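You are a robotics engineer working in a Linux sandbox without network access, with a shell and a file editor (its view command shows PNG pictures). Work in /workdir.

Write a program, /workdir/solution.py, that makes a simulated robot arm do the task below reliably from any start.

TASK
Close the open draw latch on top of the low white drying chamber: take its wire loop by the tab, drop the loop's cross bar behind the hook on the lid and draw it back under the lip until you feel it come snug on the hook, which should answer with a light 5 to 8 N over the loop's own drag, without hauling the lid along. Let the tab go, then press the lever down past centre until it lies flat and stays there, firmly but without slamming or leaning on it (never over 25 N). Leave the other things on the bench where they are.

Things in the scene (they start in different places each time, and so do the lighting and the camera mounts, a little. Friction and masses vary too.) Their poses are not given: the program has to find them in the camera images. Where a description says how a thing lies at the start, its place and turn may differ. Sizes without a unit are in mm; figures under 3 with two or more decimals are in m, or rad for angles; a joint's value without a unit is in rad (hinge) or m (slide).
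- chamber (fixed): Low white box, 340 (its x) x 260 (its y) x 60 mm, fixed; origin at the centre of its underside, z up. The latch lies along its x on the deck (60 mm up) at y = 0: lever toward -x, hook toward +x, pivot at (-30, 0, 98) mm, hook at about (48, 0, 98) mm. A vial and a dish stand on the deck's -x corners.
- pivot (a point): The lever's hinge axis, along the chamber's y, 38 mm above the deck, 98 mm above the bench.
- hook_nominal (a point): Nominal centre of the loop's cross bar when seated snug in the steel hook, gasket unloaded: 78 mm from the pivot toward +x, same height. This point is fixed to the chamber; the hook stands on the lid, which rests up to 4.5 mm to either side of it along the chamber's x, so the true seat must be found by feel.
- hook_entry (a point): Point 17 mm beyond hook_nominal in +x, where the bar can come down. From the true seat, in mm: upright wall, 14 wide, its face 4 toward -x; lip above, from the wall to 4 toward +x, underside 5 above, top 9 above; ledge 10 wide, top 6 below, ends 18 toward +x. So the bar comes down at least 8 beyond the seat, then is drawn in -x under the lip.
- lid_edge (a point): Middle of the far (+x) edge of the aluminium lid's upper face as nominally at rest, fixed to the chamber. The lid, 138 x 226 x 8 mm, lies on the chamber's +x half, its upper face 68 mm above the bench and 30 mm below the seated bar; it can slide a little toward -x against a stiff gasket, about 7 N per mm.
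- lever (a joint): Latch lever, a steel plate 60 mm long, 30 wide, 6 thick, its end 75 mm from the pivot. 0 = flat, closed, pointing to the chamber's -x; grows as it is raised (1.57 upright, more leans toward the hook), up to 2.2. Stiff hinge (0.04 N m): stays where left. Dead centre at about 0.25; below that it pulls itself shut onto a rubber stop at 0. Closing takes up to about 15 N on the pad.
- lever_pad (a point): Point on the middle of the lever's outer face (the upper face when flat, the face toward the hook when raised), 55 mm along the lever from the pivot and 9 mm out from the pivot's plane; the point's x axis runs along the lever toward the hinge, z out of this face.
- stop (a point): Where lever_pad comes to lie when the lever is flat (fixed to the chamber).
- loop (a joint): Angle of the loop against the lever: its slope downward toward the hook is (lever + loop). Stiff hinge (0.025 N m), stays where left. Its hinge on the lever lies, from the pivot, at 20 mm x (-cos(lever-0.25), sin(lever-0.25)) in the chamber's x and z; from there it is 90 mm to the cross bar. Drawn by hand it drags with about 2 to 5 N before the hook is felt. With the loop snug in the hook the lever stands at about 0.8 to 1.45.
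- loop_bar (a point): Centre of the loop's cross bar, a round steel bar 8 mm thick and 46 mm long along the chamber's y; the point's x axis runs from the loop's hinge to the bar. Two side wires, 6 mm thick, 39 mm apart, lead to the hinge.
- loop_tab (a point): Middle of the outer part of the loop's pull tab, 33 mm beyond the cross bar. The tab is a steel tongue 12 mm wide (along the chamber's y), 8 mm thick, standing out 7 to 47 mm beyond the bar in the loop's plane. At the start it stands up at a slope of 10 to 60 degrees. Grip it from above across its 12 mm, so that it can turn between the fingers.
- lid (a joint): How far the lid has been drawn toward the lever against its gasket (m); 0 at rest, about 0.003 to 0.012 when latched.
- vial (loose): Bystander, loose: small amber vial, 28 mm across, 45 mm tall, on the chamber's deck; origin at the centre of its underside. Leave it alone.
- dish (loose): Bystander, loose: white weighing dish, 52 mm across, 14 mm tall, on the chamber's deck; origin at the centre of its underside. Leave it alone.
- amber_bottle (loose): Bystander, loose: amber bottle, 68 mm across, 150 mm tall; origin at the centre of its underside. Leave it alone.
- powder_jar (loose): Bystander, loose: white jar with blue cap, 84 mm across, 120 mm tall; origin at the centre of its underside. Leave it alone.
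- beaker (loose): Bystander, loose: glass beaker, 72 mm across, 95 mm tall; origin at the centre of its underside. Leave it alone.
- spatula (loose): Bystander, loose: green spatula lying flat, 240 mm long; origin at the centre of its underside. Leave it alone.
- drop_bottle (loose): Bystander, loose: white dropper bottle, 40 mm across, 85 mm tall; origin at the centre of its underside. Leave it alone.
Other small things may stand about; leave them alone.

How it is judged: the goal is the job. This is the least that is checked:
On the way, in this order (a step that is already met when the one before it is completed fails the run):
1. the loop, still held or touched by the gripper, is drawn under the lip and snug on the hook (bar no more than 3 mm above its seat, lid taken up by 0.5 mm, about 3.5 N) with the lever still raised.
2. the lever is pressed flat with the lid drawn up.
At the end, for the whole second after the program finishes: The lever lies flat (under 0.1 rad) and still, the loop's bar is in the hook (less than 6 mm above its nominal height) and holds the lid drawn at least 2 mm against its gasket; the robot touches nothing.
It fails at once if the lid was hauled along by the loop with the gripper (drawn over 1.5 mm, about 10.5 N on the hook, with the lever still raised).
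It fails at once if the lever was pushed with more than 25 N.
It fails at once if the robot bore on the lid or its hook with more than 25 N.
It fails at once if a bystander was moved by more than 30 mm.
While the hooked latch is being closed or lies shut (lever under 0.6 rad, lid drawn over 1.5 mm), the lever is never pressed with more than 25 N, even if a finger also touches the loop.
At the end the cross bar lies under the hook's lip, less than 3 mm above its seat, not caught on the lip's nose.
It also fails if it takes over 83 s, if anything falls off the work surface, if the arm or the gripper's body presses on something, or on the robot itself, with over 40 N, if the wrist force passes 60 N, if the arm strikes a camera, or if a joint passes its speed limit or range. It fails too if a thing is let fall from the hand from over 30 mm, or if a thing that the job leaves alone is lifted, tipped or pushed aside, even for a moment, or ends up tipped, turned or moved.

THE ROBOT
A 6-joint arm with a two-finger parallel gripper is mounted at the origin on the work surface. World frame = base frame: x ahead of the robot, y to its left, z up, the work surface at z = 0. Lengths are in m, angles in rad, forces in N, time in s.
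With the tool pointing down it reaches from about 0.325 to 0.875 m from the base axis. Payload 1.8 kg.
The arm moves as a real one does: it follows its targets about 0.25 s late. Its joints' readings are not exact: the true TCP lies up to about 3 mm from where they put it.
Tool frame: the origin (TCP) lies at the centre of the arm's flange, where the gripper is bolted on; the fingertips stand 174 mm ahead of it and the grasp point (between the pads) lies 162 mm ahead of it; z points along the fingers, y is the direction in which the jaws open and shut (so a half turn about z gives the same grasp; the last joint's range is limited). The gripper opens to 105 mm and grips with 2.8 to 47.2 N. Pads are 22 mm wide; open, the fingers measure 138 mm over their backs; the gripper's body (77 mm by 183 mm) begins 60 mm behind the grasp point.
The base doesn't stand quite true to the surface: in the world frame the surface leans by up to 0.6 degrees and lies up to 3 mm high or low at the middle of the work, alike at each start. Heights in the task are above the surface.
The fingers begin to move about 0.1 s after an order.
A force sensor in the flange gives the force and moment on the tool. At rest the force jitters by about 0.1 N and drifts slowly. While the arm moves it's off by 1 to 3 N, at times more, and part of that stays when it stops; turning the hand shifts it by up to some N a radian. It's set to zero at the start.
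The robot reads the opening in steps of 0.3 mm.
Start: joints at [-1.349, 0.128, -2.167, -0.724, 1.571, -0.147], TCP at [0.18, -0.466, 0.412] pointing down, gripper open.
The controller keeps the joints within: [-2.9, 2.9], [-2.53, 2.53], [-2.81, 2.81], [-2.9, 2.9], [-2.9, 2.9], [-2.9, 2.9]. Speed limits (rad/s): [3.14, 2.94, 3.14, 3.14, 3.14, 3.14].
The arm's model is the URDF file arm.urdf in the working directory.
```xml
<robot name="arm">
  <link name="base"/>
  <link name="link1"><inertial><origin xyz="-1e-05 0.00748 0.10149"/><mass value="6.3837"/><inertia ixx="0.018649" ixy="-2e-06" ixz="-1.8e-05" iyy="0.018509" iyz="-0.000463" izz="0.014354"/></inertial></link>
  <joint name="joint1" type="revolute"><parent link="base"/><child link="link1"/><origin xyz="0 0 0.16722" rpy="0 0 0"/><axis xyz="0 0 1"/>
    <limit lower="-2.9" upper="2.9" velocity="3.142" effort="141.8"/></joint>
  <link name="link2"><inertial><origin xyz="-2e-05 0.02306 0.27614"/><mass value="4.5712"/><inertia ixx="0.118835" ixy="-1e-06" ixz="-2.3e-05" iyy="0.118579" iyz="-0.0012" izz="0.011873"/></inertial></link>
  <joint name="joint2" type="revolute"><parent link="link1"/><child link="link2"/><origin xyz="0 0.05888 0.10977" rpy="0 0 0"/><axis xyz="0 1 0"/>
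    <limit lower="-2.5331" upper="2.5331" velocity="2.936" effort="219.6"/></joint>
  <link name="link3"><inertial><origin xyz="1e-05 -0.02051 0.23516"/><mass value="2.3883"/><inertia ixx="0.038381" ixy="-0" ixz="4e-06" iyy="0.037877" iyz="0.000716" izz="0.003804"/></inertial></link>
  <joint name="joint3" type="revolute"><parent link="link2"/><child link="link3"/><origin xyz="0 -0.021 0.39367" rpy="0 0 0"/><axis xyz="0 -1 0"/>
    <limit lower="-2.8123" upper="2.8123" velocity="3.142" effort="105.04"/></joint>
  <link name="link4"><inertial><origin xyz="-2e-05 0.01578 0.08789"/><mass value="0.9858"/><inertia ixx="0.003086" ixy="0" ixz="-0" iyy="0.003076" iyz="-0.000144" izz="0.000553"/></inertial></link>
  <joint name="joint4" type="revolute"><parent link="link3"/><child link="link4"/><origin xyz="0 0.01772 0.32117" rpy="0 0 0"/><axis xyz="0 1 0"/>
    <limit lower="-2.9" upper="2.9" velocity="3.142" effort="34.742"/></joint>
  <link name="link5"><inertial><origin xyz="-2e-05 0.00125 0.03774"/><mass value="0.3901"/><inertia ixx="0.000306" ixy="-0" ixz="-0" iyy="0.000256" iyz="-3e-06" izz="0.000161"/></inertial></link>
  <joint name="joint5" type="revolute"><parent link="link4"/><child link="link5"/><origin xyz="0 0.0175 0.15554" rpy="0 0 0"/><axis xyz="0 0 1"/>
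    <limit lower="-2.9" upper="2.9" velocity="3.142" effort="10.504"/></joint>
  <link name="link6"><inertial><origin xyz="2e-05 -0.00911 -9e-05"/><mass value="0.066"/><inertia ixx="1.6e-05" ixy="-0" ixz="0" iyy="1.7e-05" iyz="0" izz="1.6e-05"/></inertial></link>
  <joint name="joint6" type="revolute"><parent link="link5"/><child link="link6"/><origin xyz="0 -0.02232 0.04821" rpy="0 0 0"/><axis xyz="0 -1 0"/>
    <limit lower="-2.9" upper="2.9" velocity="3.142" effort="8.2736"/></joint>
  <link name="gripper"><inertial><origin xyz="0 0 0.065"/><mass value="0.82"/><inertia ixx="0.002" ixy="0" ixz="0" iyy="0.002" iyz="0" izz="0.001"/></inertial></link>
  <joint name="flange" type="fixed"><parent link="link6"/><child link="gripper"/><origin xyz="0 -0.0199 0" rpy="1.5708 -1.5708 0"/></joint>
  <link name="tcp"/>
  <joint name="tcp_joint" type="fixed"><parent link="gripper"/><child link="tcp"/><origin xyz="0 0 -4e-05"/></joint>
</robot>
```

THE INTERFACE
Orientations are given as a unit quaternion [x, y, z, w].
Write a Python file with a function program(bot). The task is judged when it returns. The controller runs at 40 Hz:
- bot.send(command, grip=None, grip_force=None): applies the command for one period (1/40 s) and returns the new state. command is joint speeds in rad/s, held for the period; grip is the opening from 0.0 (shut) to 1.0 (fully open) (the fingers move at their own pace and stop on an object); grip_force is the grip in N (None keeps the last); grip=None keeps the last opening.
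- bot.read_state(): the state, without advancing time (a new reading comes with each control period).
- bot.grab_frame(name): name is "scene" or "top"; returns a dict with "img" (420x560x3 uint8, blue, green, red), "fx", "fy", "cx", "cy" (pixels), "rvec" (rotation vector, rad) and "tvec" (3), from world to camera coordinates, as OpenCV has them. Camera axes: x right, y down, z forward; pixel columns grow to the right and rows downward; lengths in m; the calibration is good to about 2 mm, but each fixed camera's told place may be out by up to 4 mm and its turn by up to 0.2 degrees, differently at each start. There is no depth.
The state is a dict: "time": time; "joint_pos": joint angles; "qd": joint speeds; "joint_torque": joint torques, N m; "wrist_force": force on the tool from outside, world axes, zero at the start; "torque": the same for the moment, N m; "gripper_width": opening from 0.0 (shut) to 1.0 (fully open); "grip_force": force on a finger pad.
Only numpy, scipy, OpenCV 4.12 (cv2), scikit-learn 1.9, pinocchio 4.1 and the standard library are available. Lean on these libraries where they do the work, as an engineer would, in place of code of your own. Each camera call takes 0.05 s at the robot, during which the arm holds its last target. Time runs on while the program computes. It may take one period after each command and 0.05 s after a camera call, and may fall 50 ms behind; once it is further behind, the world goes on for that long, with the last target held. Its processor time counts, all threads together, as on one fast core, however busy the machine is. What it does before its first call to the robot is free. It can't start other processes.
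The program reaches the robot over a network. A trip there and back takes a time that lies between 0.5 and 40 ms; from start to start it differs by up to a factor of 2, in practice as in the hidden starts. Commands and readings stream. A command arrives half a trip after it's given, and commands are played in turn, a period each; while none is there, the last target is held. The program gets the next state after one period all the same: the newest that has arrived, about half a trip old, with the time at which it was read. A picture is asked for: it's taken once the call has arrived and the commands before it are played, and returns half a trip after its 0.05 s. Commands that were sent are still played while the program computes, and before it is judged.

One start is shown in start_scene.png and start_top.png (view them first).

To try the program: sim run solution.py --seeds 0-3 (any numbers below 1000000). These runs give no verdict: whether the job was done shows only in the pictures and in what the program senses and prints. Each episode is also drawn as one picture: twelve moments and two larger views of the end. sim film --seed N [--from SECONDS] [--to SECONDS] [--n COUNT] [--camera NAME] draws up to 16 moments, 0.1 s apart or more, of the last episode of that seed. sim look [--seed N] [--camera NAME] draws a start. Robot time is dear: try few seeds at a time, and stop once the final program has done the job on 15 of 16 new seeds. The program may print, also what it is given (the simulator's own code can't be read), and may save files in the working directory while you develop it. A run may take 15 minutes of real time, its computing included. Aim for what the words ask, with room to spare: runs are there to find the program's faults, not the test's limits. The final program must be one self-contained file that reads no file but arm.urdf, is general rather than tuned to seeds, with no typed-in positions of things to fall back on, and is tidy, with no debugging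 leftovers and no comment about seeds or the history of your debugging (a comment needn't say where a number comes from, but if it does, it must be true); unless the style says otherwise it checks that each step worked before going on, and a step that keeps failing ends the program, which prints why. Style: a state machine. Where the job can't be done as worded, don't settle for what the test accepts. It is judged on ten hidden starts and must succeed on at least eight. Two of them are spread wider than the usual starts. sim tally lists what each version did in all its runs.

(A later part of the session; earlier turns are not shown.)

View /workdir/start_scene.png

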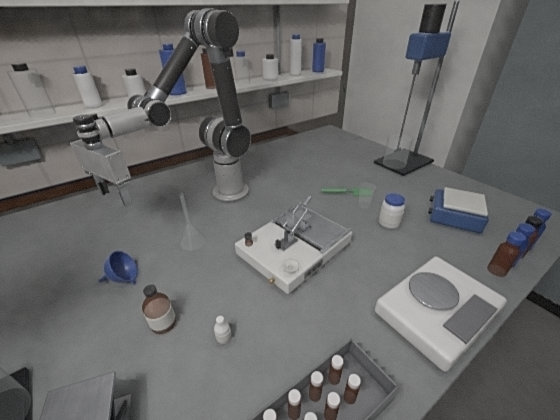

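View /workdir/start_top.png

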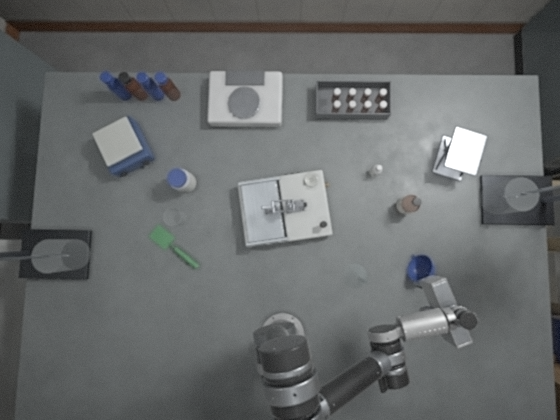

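```bash
cd /workdir; cat > dev/idn.py <<'E'
import sys,pickle,numpy as np,pinocchio as pin
from scipy.signal import lfilter
from scipy.optimize import least_squares
L=pickle.load(open('data/log_5370.pkl','rb')); m=pin.buildModelFromUrdf('arm.urdf');d=m.createData()
t=np.array([l['t'] for l in L]);S=np.array([l['sent'] for l in L]);Q=np.array([l['q'] for l in L]);F=np.array([l['F'] for l in L])
T=np.array([l['tau']-pin.computeGeneralizedGravity(m,d,l['q']) for l in L]); n=np.arange(len(t))
print(np.unique(np.diff(t).round(4),return_counts=True))
def filt(x,dl,tc,tc2=1e-3):
    x=np.interp(n-dl/.025,n,x); 
    for c in (tc,tc2):
        a=np.exp(-.025/abs(c)); x=lfilter([1-a],[1,-a],x-x[0])+x[0]
    return x
np.set_printoptions(linewidth=250,precision=3,suppress=True)
sel=((t>20.5)&(t<21.3))|((t>26.5)&(t<27.0))|((t>28.2)&(t<28.6))
ok=sel[1:]&sel[:-1]
kp0=[2020,3150,1500,505]
def res(p):
    return np.concatenate([np.diff(T[:,j]/p[3+j]*1e3-(filt(S[:,j],p[0],p[1])-Q[:,j])*1e3 - p[2]*1e3*np.gradient(filt(S[:,j],p[0],p[1])-Q[:,j],.025))[ok] for j in range(4)])
r=least_squares(res,[.13,.1,0.01]+kp0,x_scale=[.01]*3+[100]*4);print(r.x,np.std(r.fun))
p=r.x
E=np.array([filt(S[:,j],p[0],p[1])-Q[:,j] for j in range(4)]).T*1e3
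I=T[:,:4]/p[3:]*1e3-E-p[2]*np.gradient(E,.025,axis=0)
np.set_printoptions(precision=1,floatmode='fixed',sign=' ')
for i in range(0,len(t)-5,5):
    if 15<t[i]<36 or 40<t[i]<44: print('%.2f'%t[i],'%.1f'%np.linalg.norm(F[i:i+5].mean(0)),F[i:i+5].mean(0),'E',E[i:i+5].mean(0),'I',I[i],'dI',(I[i+5]-I[i])*8)
E
python3 dev/idn.py
```

```text
(array([0.025]), array([1967]))
[    0.082     0.695     0.022  8046.772 12308.098  5432.558  1757.753] 0.07819988900778509
15.09 7.3 [ 1.1  7.1  1.6] E [-0.5 -0.1 -0.9  0.9] I [ 1.9  1.3 -0.7 -2.5] dI [-0.6 -0.6  0.2  1.4]
15.22 7.0 [ 1.6  6.4  2.3] E [-0.4  0.1 -0.7  0.7] I [ 1.8  1.2 -0.7 -2.4] dI [ 3.5 -0.7 -3.4  0.9]
15.34 3.5 [ 0.2  3.4  0.6] E [-1.1  0.4 -0.2  0.4] I [ 2.3  1.1 -1.1 -2.2] dI [ 2.8  3.3 -0.3 -4.6]
15.47 4.5 [ 0.4  3.9  2.2] E [-1.4 -0.4  0.8  1.5] I [ 2.6  1.6 -1.2 -2.8] dI [  5.6  13.3   1.4 -15.9]
15.59 4.8 [ 0.7  3.7  3.0] E [-2.3 -2.2  2.2  3.5] I [ 3.3  3.2 -1.0 -4.8] dI [ 8.5 18.2 10.9 -4.6]
15.72 6.0 [-1.7  5.7  0.5] E [-3.2 -4.7  1.1  3.1] I [ 4.4  5.5  0.4 -5.4] dI [ 10.8  25.9  13.2 -10.2]
15.84 8.0 [-1.5  7.7  1.1] E [-4.8 -8.1  0.2  4.8] I [ 5.7  8.7  2.0 -6.6] dI [ 16.1  29.0   1.5 -25.3]
15.97 8.1 [-1.4  7.8  1.4] E [ -6.9 -11.8  -0.0   8.1] I [ 7.7 12.4  2.2 -9.8] dI [ 17.5  33.8   0.5 -31.0]
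16.09 7.9 [-1.2  7.6  1.6] E [ -9.1 -16.1  -0.1  12.1] I [  9.9  16.6   2.3 -13.7] dI [ 17.4  38.9  -0.4 -36.6]
16.22 7.4 [-0.9  7.2  1.5] E [-11.3 -21.1  -0.0  16.9] I [ 12.1  21.5   2.2 -18.3] dI [ 16.3  42.5  -1.2 -41.3]
16.34 7.4 [-1.0  7.1  1.6] E [-13.3 -26.4   0.1  22.1] I [ 14.1  26.8   2.1 -23.4] dI [ 14.3  44.2  -2.1 -43.9]
16.47 6.9 [-0.6  6.6  1.7] E [-15.0 -32.0   0.4  27.7] I [ 15.9  32.3   1.8 -28.9] dI [ 11.3  43.9  -3.0 -45.1]
16.59 7.2 [-0.2  7.0  1.7] E [-16.3 -37.4   0.8  33.3] I [ 17.3  37.8   1.4 -34.5] dI [  7.8  41.5  -4.2 -44.3]
16.72 7.3 [-1.1  6.8  2.3] E [-17.2 -42.5   0.9  38.9] I [ 18.3  43.0   0.9 -40.1] dI [  3.7  37.2  -2.8 -40.8]
16.84 6.7 [-0.7  6.4  1.8] E [-17.5 -47.0   0.1  43.8] I [ 18.8  47.6   0.6 -45.2] dI [ -0.1  31.1  -0.1 -34.7]
16.97 6.7 [-0.7  6.4  1.8] E [-17.4 -50.7  -0.9  47.9] I [ 18.8  51.5   0.5 -49.5] dI [ -3.3  23.4   3.0 -27.0]
17.09 7.1 [-0.6  6.8  1.9] E [-17.0 -53.5  -1.9  51.0] I [ 18.3  54.4   0.9 -52.9] dI [ -6.1  14.7   4.6 -18.0]
17.22 7.7 [-0.1  7.5  1.7] E [-16.2 -55.1  -2.8  53.0] I [ 17.6  56.3   1.5 -55.1] dI [ -8.4   5.0  -2.3 -13.3]
17.34 7.2 [-0.3  6.9  2.0] E [-15.0 -55.5  -2.2  54.6] I [ 16.5  56.9   1.2 -56.8] dI [-11.9  -4.7  -2.4  -2.6]
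17.47 6.4 [-0.3  6.3  1.4] E [-13.5 -54.6  -2.0  54.7] I [ 15.0  56.3   0.9 -57.1] dI [-12.5 -14.1  -1.7   7.9]
17.59 6.6 [-0.1  6.5  1.4] E [-11.9 -52.6  -1.8  53.4] I [ 13.5  54.5   0.7 -56.1] dI [-12.6 -23.0  -0.8  18.2]
17.72 5.9 [-0.1  5.7  1.2] E [-10.3 -49.6  -1.8  51.0] I [ 11.9  51.7   0.6 -53.9] dI [-11.9 -30.7   0.3  27.3]
17.84 5.4 [-0.2  5.3  1.0] E [ -8.9 -45.6  -1.8  47.4] I [ 10.4  47.8   0.6 -50.4] dI [-11.1 -36.7   1.4  34.9]
17.97 5.0 [ 0.2  4.9  1.3] E [ -7.6 -40.9  -2.1  42.9] I [  9.0  43.2   0.8 -46.1] dI [ -9.7 -40.5   2.5  39.8]
18.09 5.7 [-0.1  5.4  1.7] E [ -6.6 -35.8  -2.4  37.8] I [  7.8  38.2   1.1 -41.1] dI [ -7.4 -42.9   2.6  42.5]
18.22 6.3 [ 0.3  6.0  1.8] E [ -5.9 -30.7  -2.7  32.5] I [  6.9  32.8   1.4 -35.8] dI [ -5.4 -39.8   3.4  40.8]
18.34 6.2 [ 0.7  5.8  1.9] E [ -5.5 -26.9  -3.2  27.6] I [  6.2  27.8   1.9 -30.7] dI [ -3.7 -30.1   3.4  35.7]
18.47 6.0 [ 1.1  5.6  1.8] E [ -5.1 -24.1  -3.5  23.4] I [  5.7  24.1   2.3 -26.2] dI [ -2.9 -22.6   2.2  29.7]
18.59 6.0 [ 1.1  5.6  1.8] E [ -4.2 -21.3  -2.8  20.5] I [  5.4  21.3   2.6 -22.5] dI [ -3.9 -19.0   0.7  24.0]
18.72 6.0 [ 1.0  5.6  1.9] E [ -3.4 -18.3  -1.7  18.8] I [  4.9  18.9   2.7 -19.5] dI [ -4.4 -18.0  -2.8  18.0]
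18.84 5.3 [-1.8  4.6  2.0] E [ -2.9 -15.3  -0.7  17.4] I [  4.3  16.6   2.3 -17.3] dI [ -0.6 -17.8  -4.9  12.5]
18.97 5.0 [-3.1  3.5  1.9] E [ -2.8 -12.6   0.1  16.0] I [  4.3  14.4   1.7 -15.7] dI [ -0.2 -18.2  10.6  40.7]
19.09 5.3 [-3.4  3.8  1.3] E [ -2.7 -10.4  -1.5  10.7] I [  4.2  12.1   3.0 -10.6] dI [  1.8 -15.2  14.0  34.6]
19.22 5.1 [-3.1  3.9  0.9] E [-3.0 -8.5 -3.0  6.8] I [ 4.5 10.2  4.8 -6.3] dI [  1.8 -12.7   7.1  20.0]
19.34 4.7 [-3.2  3.5  0.4] E [-3.2 -6.8 -3.8  4.4] I [ 4.7  8.6  5.7 -3.8] dI [ 0.8 -8.9  3.9 12.5]
19.47 4.4 [-3.2  3.0  0.5] E [-3.3 -6.2 -4.3  3.1] I [ 4.8  7.5  6.1 -2.2] dI [-0.0 -1.7  2.8  7.7]
19.59 4.1 [-3.0  2.6  0.8] E [-3.3 -5.9 -4.6  2.2] I [ 4.8  7.3  6.5 -1.3] dI [-0.3 -6.7  0.7  6.2]
19.72 3.9 [-3.0  2.3  0.8] E [-3.2 -5.0 -4.6  1.4] I [ 4.8  6.5  6.6 -0.5] dI [-0.3 -7.4 -0.0  5.4]
19.84 4.3 [-3.4  2.5  0.3] E [-3.2 -4.1 -4.6  0.8] I [ 4.7  5.6  6.6  0.2] dI [-0.3 -5.5  0.1  4.3]
19.97 4.3 [-3.6  2.4 -0.1] E [-3.1 -3.5 -4.7  0.3] I [ 4.7  4.9  6.6  0.7] dI [-0.2 -4.1  0.1  3.4]
20.09 4.2 [-3.4  2.5 -0.3] E [-3.1 -3.0 -4.7 -0.1] I [ 4.6  4.4  6.6  1.1] dI [-0.1 -3.2  0.1  2.6]
20.22 4.3 [-3.5  2.4 -0.6] E [-3.1 -2.6 -4.7 -0.4] I [ 4.6  4.0  6.6  1.5] dI [-0.1 -2.5  0.0  2.0]
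20.34 5.2 [-4.6  2.3 -0.6] E [-3.0 -2.3 -4.7 -0.7] I [ 4.6  3.7  6.6  1.7] dI [-1.8 -2.3 -1.4  3.2]
20.47 7.3 [-7.0  1.8 -0.2] E [-2.5 -2.1 -4.4 -1.2] I [ 4.4  3.4  6.4  2.1] dI [-4.1 -1.7 -1.9  3.1]
20.59 9.2 [-9.0  1.8 -0.2] E [-2.0 -1.9 -4.1 -1.6] I [ 3.9  3.2  6.2  2.5] dI [-3.9 -0.9 -0.3  4.5]
20.72 10.2 [-9.8  2.6  0.2] E [-2.8 -1.8 -4.0 -2.3] I [ 3.4  3.1  6.2  3.1] dI [ 0.5  0.1 -1.9  2.1]
20.84 9.5 [-9.1  2.5  0.6] E [-3.8 -1.8 -4.4 -3.3] I [ 3.5  3.1  5.9  3.3] dI [ 4.0 -1.6 -1.8  0.8]
20.97 9.3 [-8.9  2.4  1.0] E [-4.7 -1.5 -5.3 -4.6] I [ 4.0  2.9  5.7  3.4] dI [ 4.9 -2.1  1.7  4.1]
21.09 8.9 [-8.6  2.0  1.0] E [-5.6 -1.3 -6.4 -6.0] I [ 4.6  2.6  5.9  3.9] dI [ 5.5 -1.3  3.9  4.7]
21.22 9.4 [-9.0  2.5  0.9] E [-6.6 -1.2 -7.5 -6.7] I [ 5.3  2.4  6.4  4.5] dI [ 3.2 -0.0  1.9 -9.2]
21.34 4.6 [-2.1  4.0  1.2] E [-7.1 -1.1 -7.7 -5.1] I [ 5.7  2.4  6.6  3.4] dI [  1.4  -1.0  -8.1 -21.0]
21.47 6.1 [ 4.5  4.0  1.2] E [-7.3 -0.9 -6.3 -1.2] I [ 5.8  2.3  5.6  0.7] dI [ -9.3  -2.2 -17.1 -26.8]
21.59 7.3 [ 5.6  4.3  2.0] E [-6.6 -0.6 -4.9  0.9] I [ 4.7  2.0  3.5 -2.6] dI [-1.4 -2.5 -1.3  1.6]
21.72 7.5 [ 5.6  4.6  2.1] E [-6.4 -0.3 -4.8  0.7] I [ 4.5  1.7  3.3 -2.4] dI [ 0.8 -2.1  0.2  1.5]
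21.84 7.5 [ 5.7  4.5  2.0] E [-6.6  0.0 -4.9  0.5] I [ 4.6  1.5  3.3 -2.2] dI [ 1.6 -1.9  1.1  2.3]
21.97 7.2 [ 5.2  4.4  2.2] E [-6.8  0.3 -5.0  0.2] I [ 4.8  1.2  3.5 -1.9] dI [ 2.1 -1.9  1.9  1.6]
22.09 7.3 [ 5.3  4.5  2.3] E [-7.0  0.6 -5.3  0.2] I [ 5.0  1.0  3.7 -1.7] dI [ 2.7  5.8  2.2 -3.4]
22.22 7.3 [ 5.6  4.2  2.2] E [-7.3 -0.5 -5.6  0.7] I [ 5.4  1.7  4.0 -2.2] dI [ 2.4  9.5  2.3 -5.4]
22.34 6.9 [ 5.0  3.9  2.8] E [-7.6 -1.7 -5.8  1.4] I [ 5.7  2.9  4.3 -2.8] dI [ 2.5  7.5  2.2 -5.5]
22.47 6.7 [ 4.6  4.1  2.6] E [-7.9 -2.6 -6.1  2.0] I [ 6.0  3.8  4.6 -3.5] dI [ 2.4  6.7  2.2 -4.8]
22.59 7.0 [ 4.8  4.3  2.6] E [-8.2 -3.4 -6.4  2.6] I [ 6.3  4.7  4.8 -4.1] dI [ 2.2  6.1  2.3 -4.1]
22.72 6.8 [ 4.9  3.9  2.5] E [-8.4 -4.2 -6.7  3.1] I [ 6.6  5.4  5.1 -4.6] dI [ 1.8  5.2  2.0 -3.4]
22.84 6.2 [ 4.4  3.7  2.2] E [-8.6 -4.8 -6.9  3.5] I [ 6.8  6.1  5.4 -5.1] dI [ 1.3  4.4  1.8 -2.8]
22.97 5.9 [ 4.2  3.5  2.2] E [-8.8 -5.3 -7.2  3.9] I [ 7.0  6.6  5.6 -5.4] dI [ 1.0  3.8  1.5 -2.3]
23.09 5.5 [ 3.7  3.5  2.1] E [-8.9 -5.8 -7.3  4.1] I [ 7.1  7.1  5.8 -5.7] dI [ 0.6  3.1  1.3 -1.8]
23.22 6.2 [ 4.3  3.6  2.5] E [-8.9 -6.2 -7.3  4.6] I [ 7.2  7.5  6.0 -5.9] dI [-3.5  3.0 -4.9 -8.7]
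23.34 6.2 [ 4.5  3.3  2.6] E [-8.5 -6.5 -6.9  5.4] I [ 6.7  7.9  5.3 -7.0] dI [-1.4  2.5  0.4 -0.6]
23.47 5.9 [ 4.3  3.3  2.2] E [-8.3 -6.8 -6.9  5.5] I [ 6.6  8.2  5.4 -7.1] dI [ 0.1  1.9  0.6 -0.7]
23.59 5.5 [ 4.1  3.2  1.8] E [-8.1 -7.1 -6.7  6.1] I [ 6.6  8.4  5.5 -7.2] dI [ -6.6   2.3  -8.5 -10.1]
23.72 5.0 [ 4.0  2.6  1.6] E [-7.4 -7.4 -5.9  7.0] I [ 5.7  8.7  4.4 -8.4] dI [-5.3  2.2 -5.1 -5.8]
23.84 4.7 [ 4.1  1.8  1.5] E [-6.6 -7.6 -5.1  7.9] I [ 5.1  9.0  3.8 -9.2] dI [ -9.6   2.2 -13.1 -13.0]
23.97 4.6 [ 4.4  0.5  1.4] E [-5.2 -7.9 -3.4  9.8] I [  3.9   9.3   2.1 -10.8] dI [-11.5   2.5 -14.3 -10.3]
24.09 4.1 [ 3.6 -0.7  1.8] E [-3.8 -8.2 -1.9 11.0] I [  2.4   9.6   0.3 -12.1] dI [-5.6  2.4 -5.2 -1.8]
24.22 3.3 [ 2.5 -0.7  2.0] E [-2.4 -8.5 -1.2 11.1] I [  1.7   9.9  -0.3 -12.3] dI [-5.2  2.8 -1.3  2.2]
24.34 2.2 [ 0.9 -0.3  2.0] E [-1.1 -8.9 -0.1 10.7] I [  1.1  10.2  -0.5 -12.0] dI [-3.8  1.9  0.3  1.9]
24.47 2.2 [-0.4 -0.4  2.1] E [ 0.0 -9.0  1.1 10.4] I [  0.6  10.5  -0.4 -11.8] dI [-2.3 -1.5  2.2  4.1]
24.59 3.6 [-2.5  1.5  2.1] E [ 1.0 -8.8  1.3  9.4] I [  0.3  10.3  -0.2 -11.3] dI [ 0.1 -2.1 15.7 14.1]
24.72 5.8 [-3.5  4.1  2.1] E [ 0.9 -8.6 -0.1  7.3] I [ 0.4 10.0  1.8 -9.5] dI [ 7.5 -2.4  5.6 11.7]
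24.84 5.1 [-2.9  3.7  1.9] E [ 0.1 -8.3 -0.7  6.2] I [ 1.3  9.7  2.5 -8.0] dI [ 2.9 -3.6 -0.3 -2.8]
24.97 5.1 [-2.4  3.9  2.3] E [-0.3 -7.8 -0.9  6.5] I [ 1.6  9.3  2.5 -8.4] dI [ 1.1 -4.6  0.2 -2.8]
25.09 5.2 [-2.2  4.1  2.4] E [-0.6 -7.2 -1.8  6.7] I [ 1.8  8.7  2.5 -8.7] dI [-1.2 -5.0  0.3  1.5]
25.22 5.9 [-2.2  4.9  2.4] E [-1.5 -6.6 -2.7  6.4] I [ 1.6  8.1  2.5 -8.5] dI [ 2.1 -4.4  3.3  2.5]
25.34 6.5 [-2.0  5.6  2.5] E [-2.5 -6.0 -3.7  6.1] I [ 1.9  7.5  2.9 -8.2] dI [ 4.9 -4.0  4.5  2.0]
25.47 7.1 [-1.9  6.3  2.7] E [-3.4 -5.6 -4.6  5.8] I [ 2.5  7.0  3.5 -8.0] dI [ 5.4 -3.7  5.0  1.9]
25.59 7.8 [-1.9  7.0  2.9] E [-4.3 -5.1 -5.5  5.5] I [ 3.2  6.6  4.1 -7.7] dI [ 5.4 -3.4  3.5 -0.0]
25.72 6.7 [-0.1  6.1  2.8] E [-5.1 -4.7 -5.6  5.9] I [ 3.9  6.1  4.6 -7.7] dI [ 5.1 -3.3 -1.5 -5.4]
25.84 6.2 [ 0.6  5.5  2.8] E [-5.9 -4.2 -5.7  6.5] I [ 4.5  5.7  4.4 -8.4] dI [ 4.6 -3.2  0.8 -1.8]
25.97 5.4 [ 1.0  4.6  2.7] E [-6.6 -3.9 -5.8  6.9] I [ 5.1  5.3  4.5 -8.6] dI [-1.2 -2.6 -8.7 -6.3]
26.09 5.5 [ 5.0  1.9  1.5] E [-6.4 -3.5 -4.4  8.3] I [ 4.9  5.0  3.4 -9.4] dI [-13.6  -2.0 -13.6  -5.3]
26.22 5.5 [ 5.2  1.5  0.5] E [-4.8 -3.3 -3.3  8.6] I [  3.2   4.7   1.7 -10.1] dI [-5.9 -1.4 -2.2  1.1]
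26.34 6.6 [ 5.4  2.2  3.0] E [-4.2 -3.0 -3.0  8.9] I [  2.5   4.6   1.4 -10.0] dI [-1.8 -3.1 -0.2 -4.1]
26.47 9.7 [ 5.3  4.3  6.9] E [-4.2 -2.5 -2.9  9.5] I [  2.3   4.2   1.4 -10.5] dI [ 2.4 -3.6  2.7  2.9]
26.59 12.6 [  5.0   5.5  10.1] E [-4.5 -2.2 -1.9  9.9] I [  2.6   3.7   1.7 -10.1] dI [ 3.0 -4.1  0.2  4.7]
26.72 12.7 [  5.0   5.6  10.3] E [-4.5 -2.9 -1.1 10.3] I [ 2.9  3.2  1.7 -9.5] dI [ 1.3  0.4 -2.6  1.1]
26.84 12.6 [  5.0   5.6  10.2] E [-4.0 -3.9 -0.6 10.9] I [ 3.1  3.2  1.4 -9.4] dI [-1.1  3.8 -3.1 -1.6]
26.97 10.3 [ 5.3  4.6  7.6] E [-3.1 -4.9 -0.1 11.5] I [ 3.0  3.7  1.0 -9.6] dI [-3.8  1.5 -3.3  8.4]
27.09 5.8 [ 5.1  1.6  2.2] E [-2.0 -5.1  0.2 10.1] I [ 2.5  3.9  0.6 -8.5] dI [-4.9 -4.2 -1.2 19.1]
27.22 4.8 [ 4.8 -0.7  0.2] E [-1.2 -4.2  0.2  6.8] I [ 1.9  3.4  0.5 -6.2] dI [ -3.1 -27.5   2.3  38.9]
27.34 5.5 [ 4.0 -2.1 -3.1] E [-1.3 -0.5 -0.4  2.3] I [ 1.5 -0.1  0.8 -1.3] dI [ -1.7 -27.0   0.7  23.7]
27.47 4.8 [ 3.4 -1.4 -3.2] E [-2.2  2.5 -1.4 -0.3] I [ 1.3 -3.4  0.9  1.7] dI [ -0.6 -11.0  -0.3   4.8]
27.59 4.6 [ 3.4  0.3 -3.1] E [-2.8  3.8 -2.2 -1.5] I [ 1.2 -4.8  0.8  2.3] dI [-8.3  3.2 -5.4 -2.4]
27.72 5.8 [ 5.3 -0.0 -2.3] E [-1.5  4.8 -1.4 -2.6] I [ 0.2 -4.4  0.1  2.0] dI [-14.5   1.7 -11.1  -6.1]
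27.84 5.0 [ 4.7  1.3 -1.1] E [ 0.2  5.4  0.0 -1.5] I [-1.7 -4.2 -1.2  1.2] dI [-10.9  14.5 -11.0 -32.5]
27.97 5.0 [ 4.3  1.9  1.7] E [ 1.5  3.1  1.1  1.9] I [-3.0 -2.4 -2.6 -2.9] dI [ -6.8  27.9  -2.8 -16.4]
28.09 7.1 [ 4.0  3.6  4.6] E [ 2.2 -0.1  1.2  4.3] I [-3.9  1.1 -3.0 -4.9] dI [-0.7  6.4  2.8 -9.5]
28.22 9.6 [ 4.3  5.7  6.3] E [ 2.0 -1.4  0.6  5.3] I [-4.0  1.9 -2.6 -6.1] dI [ 3.2 -0.3  4.4  2.7]
28.34 10.4 [ 5.3  4.5  7.7] E [ 1.6 -2.5  0.1  6.1] I [-3.6  1.9 -2.1 -5.8] dI [ 1.7  3.1  2.4  0.0]
28.47 11.2 [ 6.1  4.0  8.5] E [ 1.4 -3.4 -0.2  6.9] I [-3.4  2.3 -1.8 -5.8] dI [ 1.3  0.8 -3.2 -0.5]
28.59 6.8 [ 5.3  2.6  3.5] E [ 1.4 -3.5  0.5  7.5] I [-3.2  2.4 -2.2 -5.8] dI [-2.0 -1.2 -3.3  2.2]
28.72 4.9 [ 4.8 -0.1  0.6] E [ 1.8 -3.2  0.9  6.2] I [-3.4  2.2 -2.6 -5.6] dI [ -2.6 -20.6  -0.8  37.3]
28.84 6.2 [ 4.8 -2.4 -3.1] E [ 2.2 -0.4  1.0  2.4] I [-3.8 -0.4 -2.7 -0.9] dI [ -1.1 -17.0  -1.8   8.1]
28.97 6.8 [ 4.9 -2.2 -4.1] E [ 2.3  1.2  1.2  1.6] I [-3.9 -2.5 -2.9  0.1] dI [ 0.3  0.0  0.4 -1.2]
29.09 6.7 [ 4.9 -2.1 -4.1] E [ 2.3  0.9  1.2  1.5] I [-3.9 -2.5 -2.9 -0.0] dI [ 0.2  4.3  0.8 -0.1]
29.22 7.0 [ 5.3 -2.5 -3.9] E [ 2.2  0.4  1.0  0.4] I [-3.9 -1.9 -2.8 -0.0] dI [ 0.1  5.1  1.1  0.8]
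29.34 6.9 [ 5.1 -2.4 -3.9] E [ 2.2 -0.1  0.9 -0.6] I [-3.9 -1.3 -2.6  0.1] dI [-0.1  3.9  1.1  3.4]
29.47 6.9 [ 5.1 -2.7 -3.9] E [ 2.2 -0.4  0.7 -1.6] I [-3.9 -0.8 -2.5  0.5] dI [-0.0  2.8  0.9  4.8]
29.59 6.8 [ 5.1 -2.6 -3.7] E [ 2.3 -0.8  0.6 -2.5] I [-3.9 -0.5 -2.4  1.1] dI [ 0.0  2.5  0.9  4.9]
29.72 6.7 [ 5.0 -2.6 -3.6] E [ 2.3 -1.3  0.5 -3.3] I [-3.9 -0.1 -2.3  1.7] dI [-0.0  2.9  0.9  4.8]
29.84 6.4 [ 4.8 -2.5 -3.4] E [ 2.3 -1.8  0.4 -3.8] I [-3.9  0.2 -2.2  2.3] dI [ 0.2  2.9 -0.6 -2.9]
29.97 6.6 [ 5.0 -2.5 -3.4] E [ 2.2 -2.2  0.5 -3.4] I [-3.8  0.6 -2.2  1.9] dI [ 0.5  2.5  0.4  3.0]
30.09 7.0 [ 5.4 -2.8 -3.6] E [ 2.1 -2.6  0.4 -3.7] I [-3.8  0.9 -2.2  2.3] dI [ 0.1  2.5  0.4  2.5]
30.22 7.2 [ 5.6 -2.8 -3.7] E [ 2.1 -3.0  0.4 -4.0] I [-3.8  1.2 -2.1  2.6] dI [ 0.2 -1.2 -0.0  2.8]
30.34 7.4 [ 6.0 -2.4 -3.6] E [ 2.1 -2.3  0.4 -4.4] I [-3.7  1.1 -2.1  3.0] dI [ 0.5 -4.1 -0.5  2.8]
30.47 7.6 [ 6.2 -2.6 -3.5] E [ 2.0 -2.0  0.5 -4.7] I [-3.7  0.5 -2.2  3.3] dI [ 0.3  0.3  0.2  2.3]
30.59 7.6 [ 6.2 -2.6 -3.5] E [ 2.0 -2.1  0.5 -5.0] I [-3.6  0.6 -2.2  3.6] dI [ 0.1  1.2  0.4  2.1]
30.72 7.9 [ 6.4 -2.6 -3.8] E [ 1.9 -2.2  0.4 -5.4] I [-3.6  0.7 -2.1  3.9] dI [ 0.2  1.2  0.3  1.9]
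30.84 8.0 [ 6.5 -2.6 -4.0] E [ 1.9 -2.4  0.3 -5.7] I [-3.6  0.9 -2.1  4.1] dI [ 0.1  0.9  0.3  1.9]
30.97 8.3 [ 6.6 -2.9 -4.2] E [ 1.9 -2.5  0.3 -6.0] I [-3.6  1.0 -2.0  4.3] dI [ 0.1  0.7  0.3  1.8]
31.09 8.0 [ 6.6 -2.2 -3.9] E [ 1.9 -2.6  0.3 -5.9] I [-3.6  1.1 -2.0  4.6] dI [ 0.4  0.6 -1.1 -5.3]
31.22 7.7 [ 6.5 -1.9 -3.8] E [ 1.8 -2.6  0.4 -5.3] I [-3.5  1.2 -2.1  3.9] dI [ 0.5  0.4  0.1  0.9]
31.34 7.9 [ 6.7 -1.9 -3.7] E [ 1.7 -2.7  0.4 -5.4] I [-3.5  1.2 -2.1  4.0] dI [ 0.3  0.1 -0.0  0.2]
31.47 7.9 [ 6.6 -1.8 -3.9] E [ 1.7 -2.7  0.4 -5.4] I [-3.4  1.2 -2.1  4.0] dI [ 0.3  0.0 -0.0  0.4]
31.59 7.8 [ 6.5 -1.6 -3.9] E [ 1.6 -2.7  0.4 -5.5] I [-3.4  1.2 -2.1  4.1] dI [ 0.3 -0.0 -0.1  0.3]
31.72 7.9 [ 6.6 -1.6 -3.9] E [ 1.6 -2.7  0.4 -5.5] I [-3.4  1.2 -2.1  4.1] dI [ 0.3 -0.1 -0.0  0.2]
31.84 7.9 [ 6.7 -1.6 -3.9] E [ 1.6 -2.7  0.5 -5.5] I [-3.3  1.2 -2.1  4.2] dI [ 0.3 -0.1  0.0  0.2]
31.97 8.1 [ 7.0 -1.6 -3.8] E [ 1.5 -2.6  0.5 -5.6] I [-3.3  1.2 -2.1  4.2] dI [ 0.4 -0.2 -0.0  0.2]
32.09 8.0 [ 6.9 -1.6 -3.7] E [ 1.5 -2.6  0.5 -5.6] I [-3.3  1.2 -2.1  4.2] dI [ 0.2 -0.2 -0.0  0.2]
32.22 8.3 [ 7.2 -1.7 -3.8] E [ 1.4 -2.6  0.4 -5.6] I [-3.2  1.2 -2.1  4.2] dI [ 0.4 -0.2  0.0  0.1]
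32.34 8.3 [ 7.2 -1.6 -3.8] E [ 1.4 -2.6  0.4 -5.6] I [-3.2  1.1 -2.1  4.2] dI [ 0.3 -0.2  0.1  0.2]
32.47 8.3 [ 7.4 -1.4 -3.5] E [ 1.3 -2.6  0.4 -5.6] I [-3.1  1.1 -2.1  4.3] dI [ 0.3 -0.2  0.1 -0.1]
32.59 8.5 [ 7.6 -1.4 -3.6] E [ 1.3 -2.5  0.4 -5.6] I [-3.1  1.1 -2.1  4.3] dI [ 0.4 -0.1  0.1  0.1]
32.72 8.8 [ 7.7 -1.4 -4.0] E [ 1.2 -2.5  0.4 -5.6] I [-3.0  1.1 -2.1  4.3] dI [ 0.3 -0.2  0.1  0.0]
32.84 9.1 [ 7.9 -1.6 -4.1] E [ 1.1 -2.5  0.4 -5.6] I [-3.0  1.1 -2.1  4.3] dI [ 0.4 -0.2  0.1 -0.1]
32.97 9.4 [ 8.3 -1.6 -4.1] E [ 1.1 -2.5  0.4 -5.6] I [-3.0  1.0 -2.1  4.3] dI [ 0.5 -0.2  0.1 -0.0]
33.09 9.8 [ 8.7 -1.8 -4.1] E [ 1.0 -2.5  0.3 -5.6] I [-2.9  1.0 -2.1  4.3] dI [ 1.0 -0.1  0.6 -0.5]
33.22 10.8 [ 9.7 -2.1 -4.3] E [ 0.8 -2.4  0.2 -5.5] I [-2.8  1.0 -2.0  4.2] dI [ 1.4 -0.0  0.7 -0.3]
33.34 11.4 [10.3 -2.0 -4.5] E [ 0.6 -2.4  0.1 -5.4] I [-2.6  1.0 -1.9  4.2] dI [ 1.7  0.6  1.3  0.1]
33.47 11.8 [10.6 -1.9 -4.7] E [ 0.3 -2.5 -0.1 -5.4] I [-2.4  1.1 -1.7  4.2] dI [ 1.7  1.0  1.5  0.2]
33.59 12.2 [11.0 -1.9 -4.7] E [ 0.1 -2.7 -0.3 -5.4] I [-2.2  1.2 -1.6  4.2] dI [ 1.7  1.0  1.6  0.2]
33.72 12.4 [11.2 -2.0 -4.7] E [-0.1 -2.8 -0.5 -5.4] I [-2.0  1.3 -1.4  4.2] dI [ 1.5  0.8  1.2  0.1]
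33.84 12.6 [11.6 -1.8 -4.6] E [-0.3 -2.9 -0.6 -5.4] I [-1.8  1.4 -1.2  4.2] dI [ 1.3  0.7  1.1 -0.0]
33.97 12.8 [12.0 -1.7 -4.3] E [-0.5 -3.0 -0.8 -5.4] I [-1.6  1.5 -1.1  4.2] dI [ 1.2  0.5  0.9  0.1]
34.09 13.0 [12.3 -1.6 -4.2] E [-0.7 -3.0 -0.9 -5.4] I [-1.5  1.6 -1.0  4.2] dI [ 1.1  0.4  0.8 -0.0]
34.22 13.4 [12.6 -1.6 -4.3] E [-0.8 -3.1 -1.0 -5.4] I [-1.3  1.6 -0.9  4.2] dI [ 1.0  0.4  0.7  0.1]
34.34 13.6 [12.8 -1.5 -4.3] E [-1.0 -3.1 -1.1 -5.4] I [-1.2  1.7 -0.8  4.2] dI [ 0.9  0.3  0.6 -0.1]
34.47 13.7 [13.0 -1.5 -4.3] E [-1.1 -3.1 -1.1 -5.4] I [-1.1  1.7 -0.7  4.2] dI [ 0.7  0.1  0.5 -0.0]
34.59 14.1 [13.3 -1.5 -4.4] E [-1.2 -3.2 -1.2 -5.4] I [-1.0  1.7 -0.6  4.2] dI [ 0.8  0.3  0.5 -0.1]
34.72 14.3 [13.6 -1.3 -4.4] E [-1.3 -3.2 -1.3 -5.4] I [-0.9  1.8 -0.6  4.2] dI [ 0.7 -0.0  0.3  0.1]
34.84 14.2 [13.5 -1.2 -4.3] E [-1.4 -3.2 -1.3 -5.4] I [-0.8  1.8 -0.5  4.2] dI [ 0.9  0.3  0.7  0.4]
34.97 14.4 [13.7 -1.0 -4.2] E [-1.5 -3.2 -1.3 -5.4] I [-0.7  1.8 -0.5  4.3] dI [ 0.8  0.2  0.4  0.3]
35.09 8.5 [ 7.9 -0.8 -2.8] E [-1.3 -3.1 -1.2 -5.5] I [-0.6  1.8 -0.4  4.3] dI [-9.6 -1.5 -0.8 -1.0]
35.22 0.7 [ 0.2 -0.3 -0.6] E [ 0.8 -2.9 -1.0 -5.5] I [-1.8  1.6 -0.5  4.2] dI [-6.4 -4.1 -0.7 -9.6]
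35.34 0.6 [ 0.4  0.0 -0.5] E [ 1.2 -2.6 -0.6 -4.2] I [-2.6  1.1 -0.6  3.0] dI [ 1.1 -4.6  0.1 -5.2]
35.47 0.6 [ 0.5  0.0 -0.2] E [ 1.1 -1.6 -0.2 -2.8] I [-2.5  0.5 -0.6  2.3] dI [  1.3 -11.2   0.8  -3.8]
35.59 0.3 [ 0.3  0.0 -0.1] E [ 0.9 -0.3  0.1 -1.5] I [-2.3 -0.9 -0.5  1.9] dI [ 1.2 -3.7  0.9 -3.8]
35.72 0.5 [ 0.4  0.1 -0.3] E [ 0.9  0.0  0.4 -0.1] I [-2.2 -1.3 -0.4  1.4] dI [  1.0 -13.8   0.7  22.2]
35.84 0.8 [ 0.4 -0.2 -0.7] E [ 0.8  2.4  0.9 -4.7] I [-2.0 -3.0 -0.3  4.2] dI [  0.9 -60.9   1.2  82.6]
35.97 1.4 [ 0.6 -0.4 -1.2] E [  0.7  11.5   1.5 -16.4] I [ -1.9 -10.7  -0.1  14.5] dI [   0.8 -121.2   23.8  135.6]
40.09 0.6 [ 0.3 -0.2  0.5] E [ 15.0   4.8  11.3  12.0] I [-16.5  -4.5 -12.9 -13.4] dI [ 2.3  4.0  1.1 -6.2]
40.22 0.7 [ 0.3  0.0  0.6] E [ 14.7   5.1  11.2  12.8] I [-16.2  -4.0 -12.8 -14.2] dI [ 2.1  6.7  1.3 -7.0]
40.34 1.5 [ 0.2  0.2  1.5] E [ 14.5   4.0  11.0  13.7] I [-16.0  -3.1 -12.6 -15.1] dI [ 2.3 23.3  2.1 -9.6]
40.47 3.3 [ 0.6  0.1  3.2] E [ 14.1   1.0  10.6  15.1] I [-15.7  -0.2 -12.4 -16.2] dI [ 2.1 18.6  2.0 -5.9]
40.59 4.0 [ 1.2 -0.6  3.8] E [13.9 -1.0 10.4 15.9] I [-15.4   2.1 -12.1 -17.0] dI [ 1.3 11.2  0.0 -4.5]
40.72 4.1 [ 0.6 -0.6  4.1] E [13.8 -2.3 10.3 16.6] I [-15.3   3.5 -12.1 -17.5] dI [ 1.5  8.2 -0.3 -4.0]
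40.84 4.7 [ 0.6 -0.9  4.6] E [13.6 -3.3 10.3 17.1] I [-15.1   4.5 -12.1 -18.1] dI [ 1.6  7.1 -0.2 -3.9]
40.97 4.5 [ 0.4 -1.9  4.0] E [13.4 -4.1 10.3 17.7] I [-14.9   5.4 -12.2 -18.5] dI [ 1.5  6.3 -0.1 -4.0]
41.09 5.0 [ 1.4 -2.5  4.1] E [13.2 -4.9 10.3 18.2] I [-14.7   6.2 -12.2 -19.0] dI [ 1.7  6.0 -0.6 -2.7]
41.22 4.5 [ 1.8 -2.8  3.0] E [13.0 -5.7 10.3 18.5] I [-14.5   6.9 -12.2 -19.4] dI [ 2.0  6.1 -0.2 -4.3]
41.34 4.5 [ 1.7 -2.4  3.5] E [12.7 -6.4 10.3 19.1] I [-14.2   7.7 -12.3 -19.9] dI [ 2.0  6.3  0.6 -5.2]
41.47 4.2 [ 1.6 -2.7  2.8] E [12.4 -7.2 10.3 19.8] I [-14.0   8.5 -12.2 -20.6] dI [ 2.2  6.5  0.7 -5.4]
41.59 3.9 [ 1.5 -2.7  2.4] E [12.2 -8.0 10.2 20.4] I [-13.7   9.3 -12.1 -21.3] dI [ 2.4  6.2  0.9 -4.5]
41.72 4.2 [ 1.2 -2.3  3.3] E [11.9 -8.8 10.1 20.9] I [-13.4  10.1 -12.0 -21.8] dI [ 2.8  5.6  1.1 -3.7]
41.84 3.9 [ 1.2 -2.1  3.1] E [11.5 -9.5  9.9 21.4] I [-13.0  10.8 -11.9 -22.3] dI [ 3.3  4.8  2.1 -3.1]
41.97 3.7 [ 1.0 -2.0  3.0] E [ 11.1 -10.1   9.7  21.7] I [-12.6  11.4 -11.6 -22.7] dI [ 3.7  4.1  2.4 -1.7]
42.09 3.4 [ 0.3 -1.7  3.0] E [ 10.7 -10.6   9.4  21.9] I [-12.2  11.9 -11.3 -22.9] dI [ 3.9  3.4  2.7 -0.8]
42.22 3.2 [ 0.2 -1.7  2.7] E [ 10.2 -11.0   9.1  21.9] I [-11.7  12.3 -11.0 -23.0] dI [ 4.2  2.8  2.4  1.0]
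42.34 3.0 [-0.1 -1.4  2.7] E [  9.6 -11.3   8.8  21.7] I [-11.1  12.7 -10.7 -22.9] dI [ 4.1  2.1  3.2  0.4]
42.47 2.8 [-0.3 -1.0  2.6] E [  9.1 -11.6   8.4  21.6] I [-10.6  12.9 -10.3 -22.8] dI [ 4.0  1.5  3.3  1.4]
42.59 2.9 [-0.3 -0.6  2.8] E [  8.6 -11.7   8.0  21.4] I [-10.1  13.1  -9.8 -22.6] dI [ 4.1  1.0  3.3  2.0]
42.72 2.7 [ 0.1 -0.7  2.6] E [  8.1 -11.9   7.6  21.1] I [ -9.6  13.2  -9.4 -22.4] dI [ 4.2  0.6  3.2  2.5]
42.84 2.2 [-0.2 -0.9  2.0] E [  7.6 -11.9   7.2  20.7] I [ -9.1  13.3  -9.0 -22.1] dI [ 3.8  0.0  3.4  2.5]
42.97 2.0 [-0.1 -0.7  1.9] E [  7.2 -11.9   6.8  20.4] I [ -8.6  13.3  -8.6 -21.8] dI [ 3.6 -0.3  3.3  3.0]
43.09 1.7 [-0.3 -0.2  1.7] E [  6.7 -11.9   6.5  19.9] I [ -8.2  13.3  -8.2 -21.4] dI [ 3.7 -0.6  3.2  3.3]
43.22 1.9 [-0.5 -0.4  1.8] E [  6.2 -11.8   6.1  19.5] I [ -7.7  13.2  -7.8 -21.0] dI [ 3.4 -0.9  3.2  3.5]
43.34 1.6 [-0.2 -0.3  1.5] E [  5.8 -11.7   5.7  19.0] I [ -7.3  13.1  -7.4 -20.5] dI [ 3.2 -1.2  3.1  3.6]
43.47 1.7 [ 0.0  0.0  1.7] E [  5.4 -11.6   5.3  18.6] I [ -6.9  12.9  -7.0 -20.1] dI [ 3.0 -1.4  3.0  3.6]
43.59 1.5 [-0.3  0.1  1.4] E [  5.0 -11.4   5.0  18.1] I [ -6.5  12.8  -6.6 -19.6] dI [ 2.9 -1.6  2.9  3.8]
43.72 1.3 [-0.3  0.2  1.2] E [  4.7 -11.2   4.6  17.6] I [ -6.1  12.6  -6.3 -19.2] dI [ 2.7 -1.7  2.8  3.8]
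43.84 1.4 [-0.4  0.3  1.3] E [  4.3 -11.0   4.3  17.1] I [ -5.8  12.4  -5.9 -18.7] dI [ 2.4 -1.8  2.6  3.8]
43.97 1.0 [-0.2  0.2  0.9] E [  4.0 -10.8   4.0  16.6] I [ -5.5  12.1  -5.6 -18.2] dI [ 2.6 -2.4  2.9  5.2]
```

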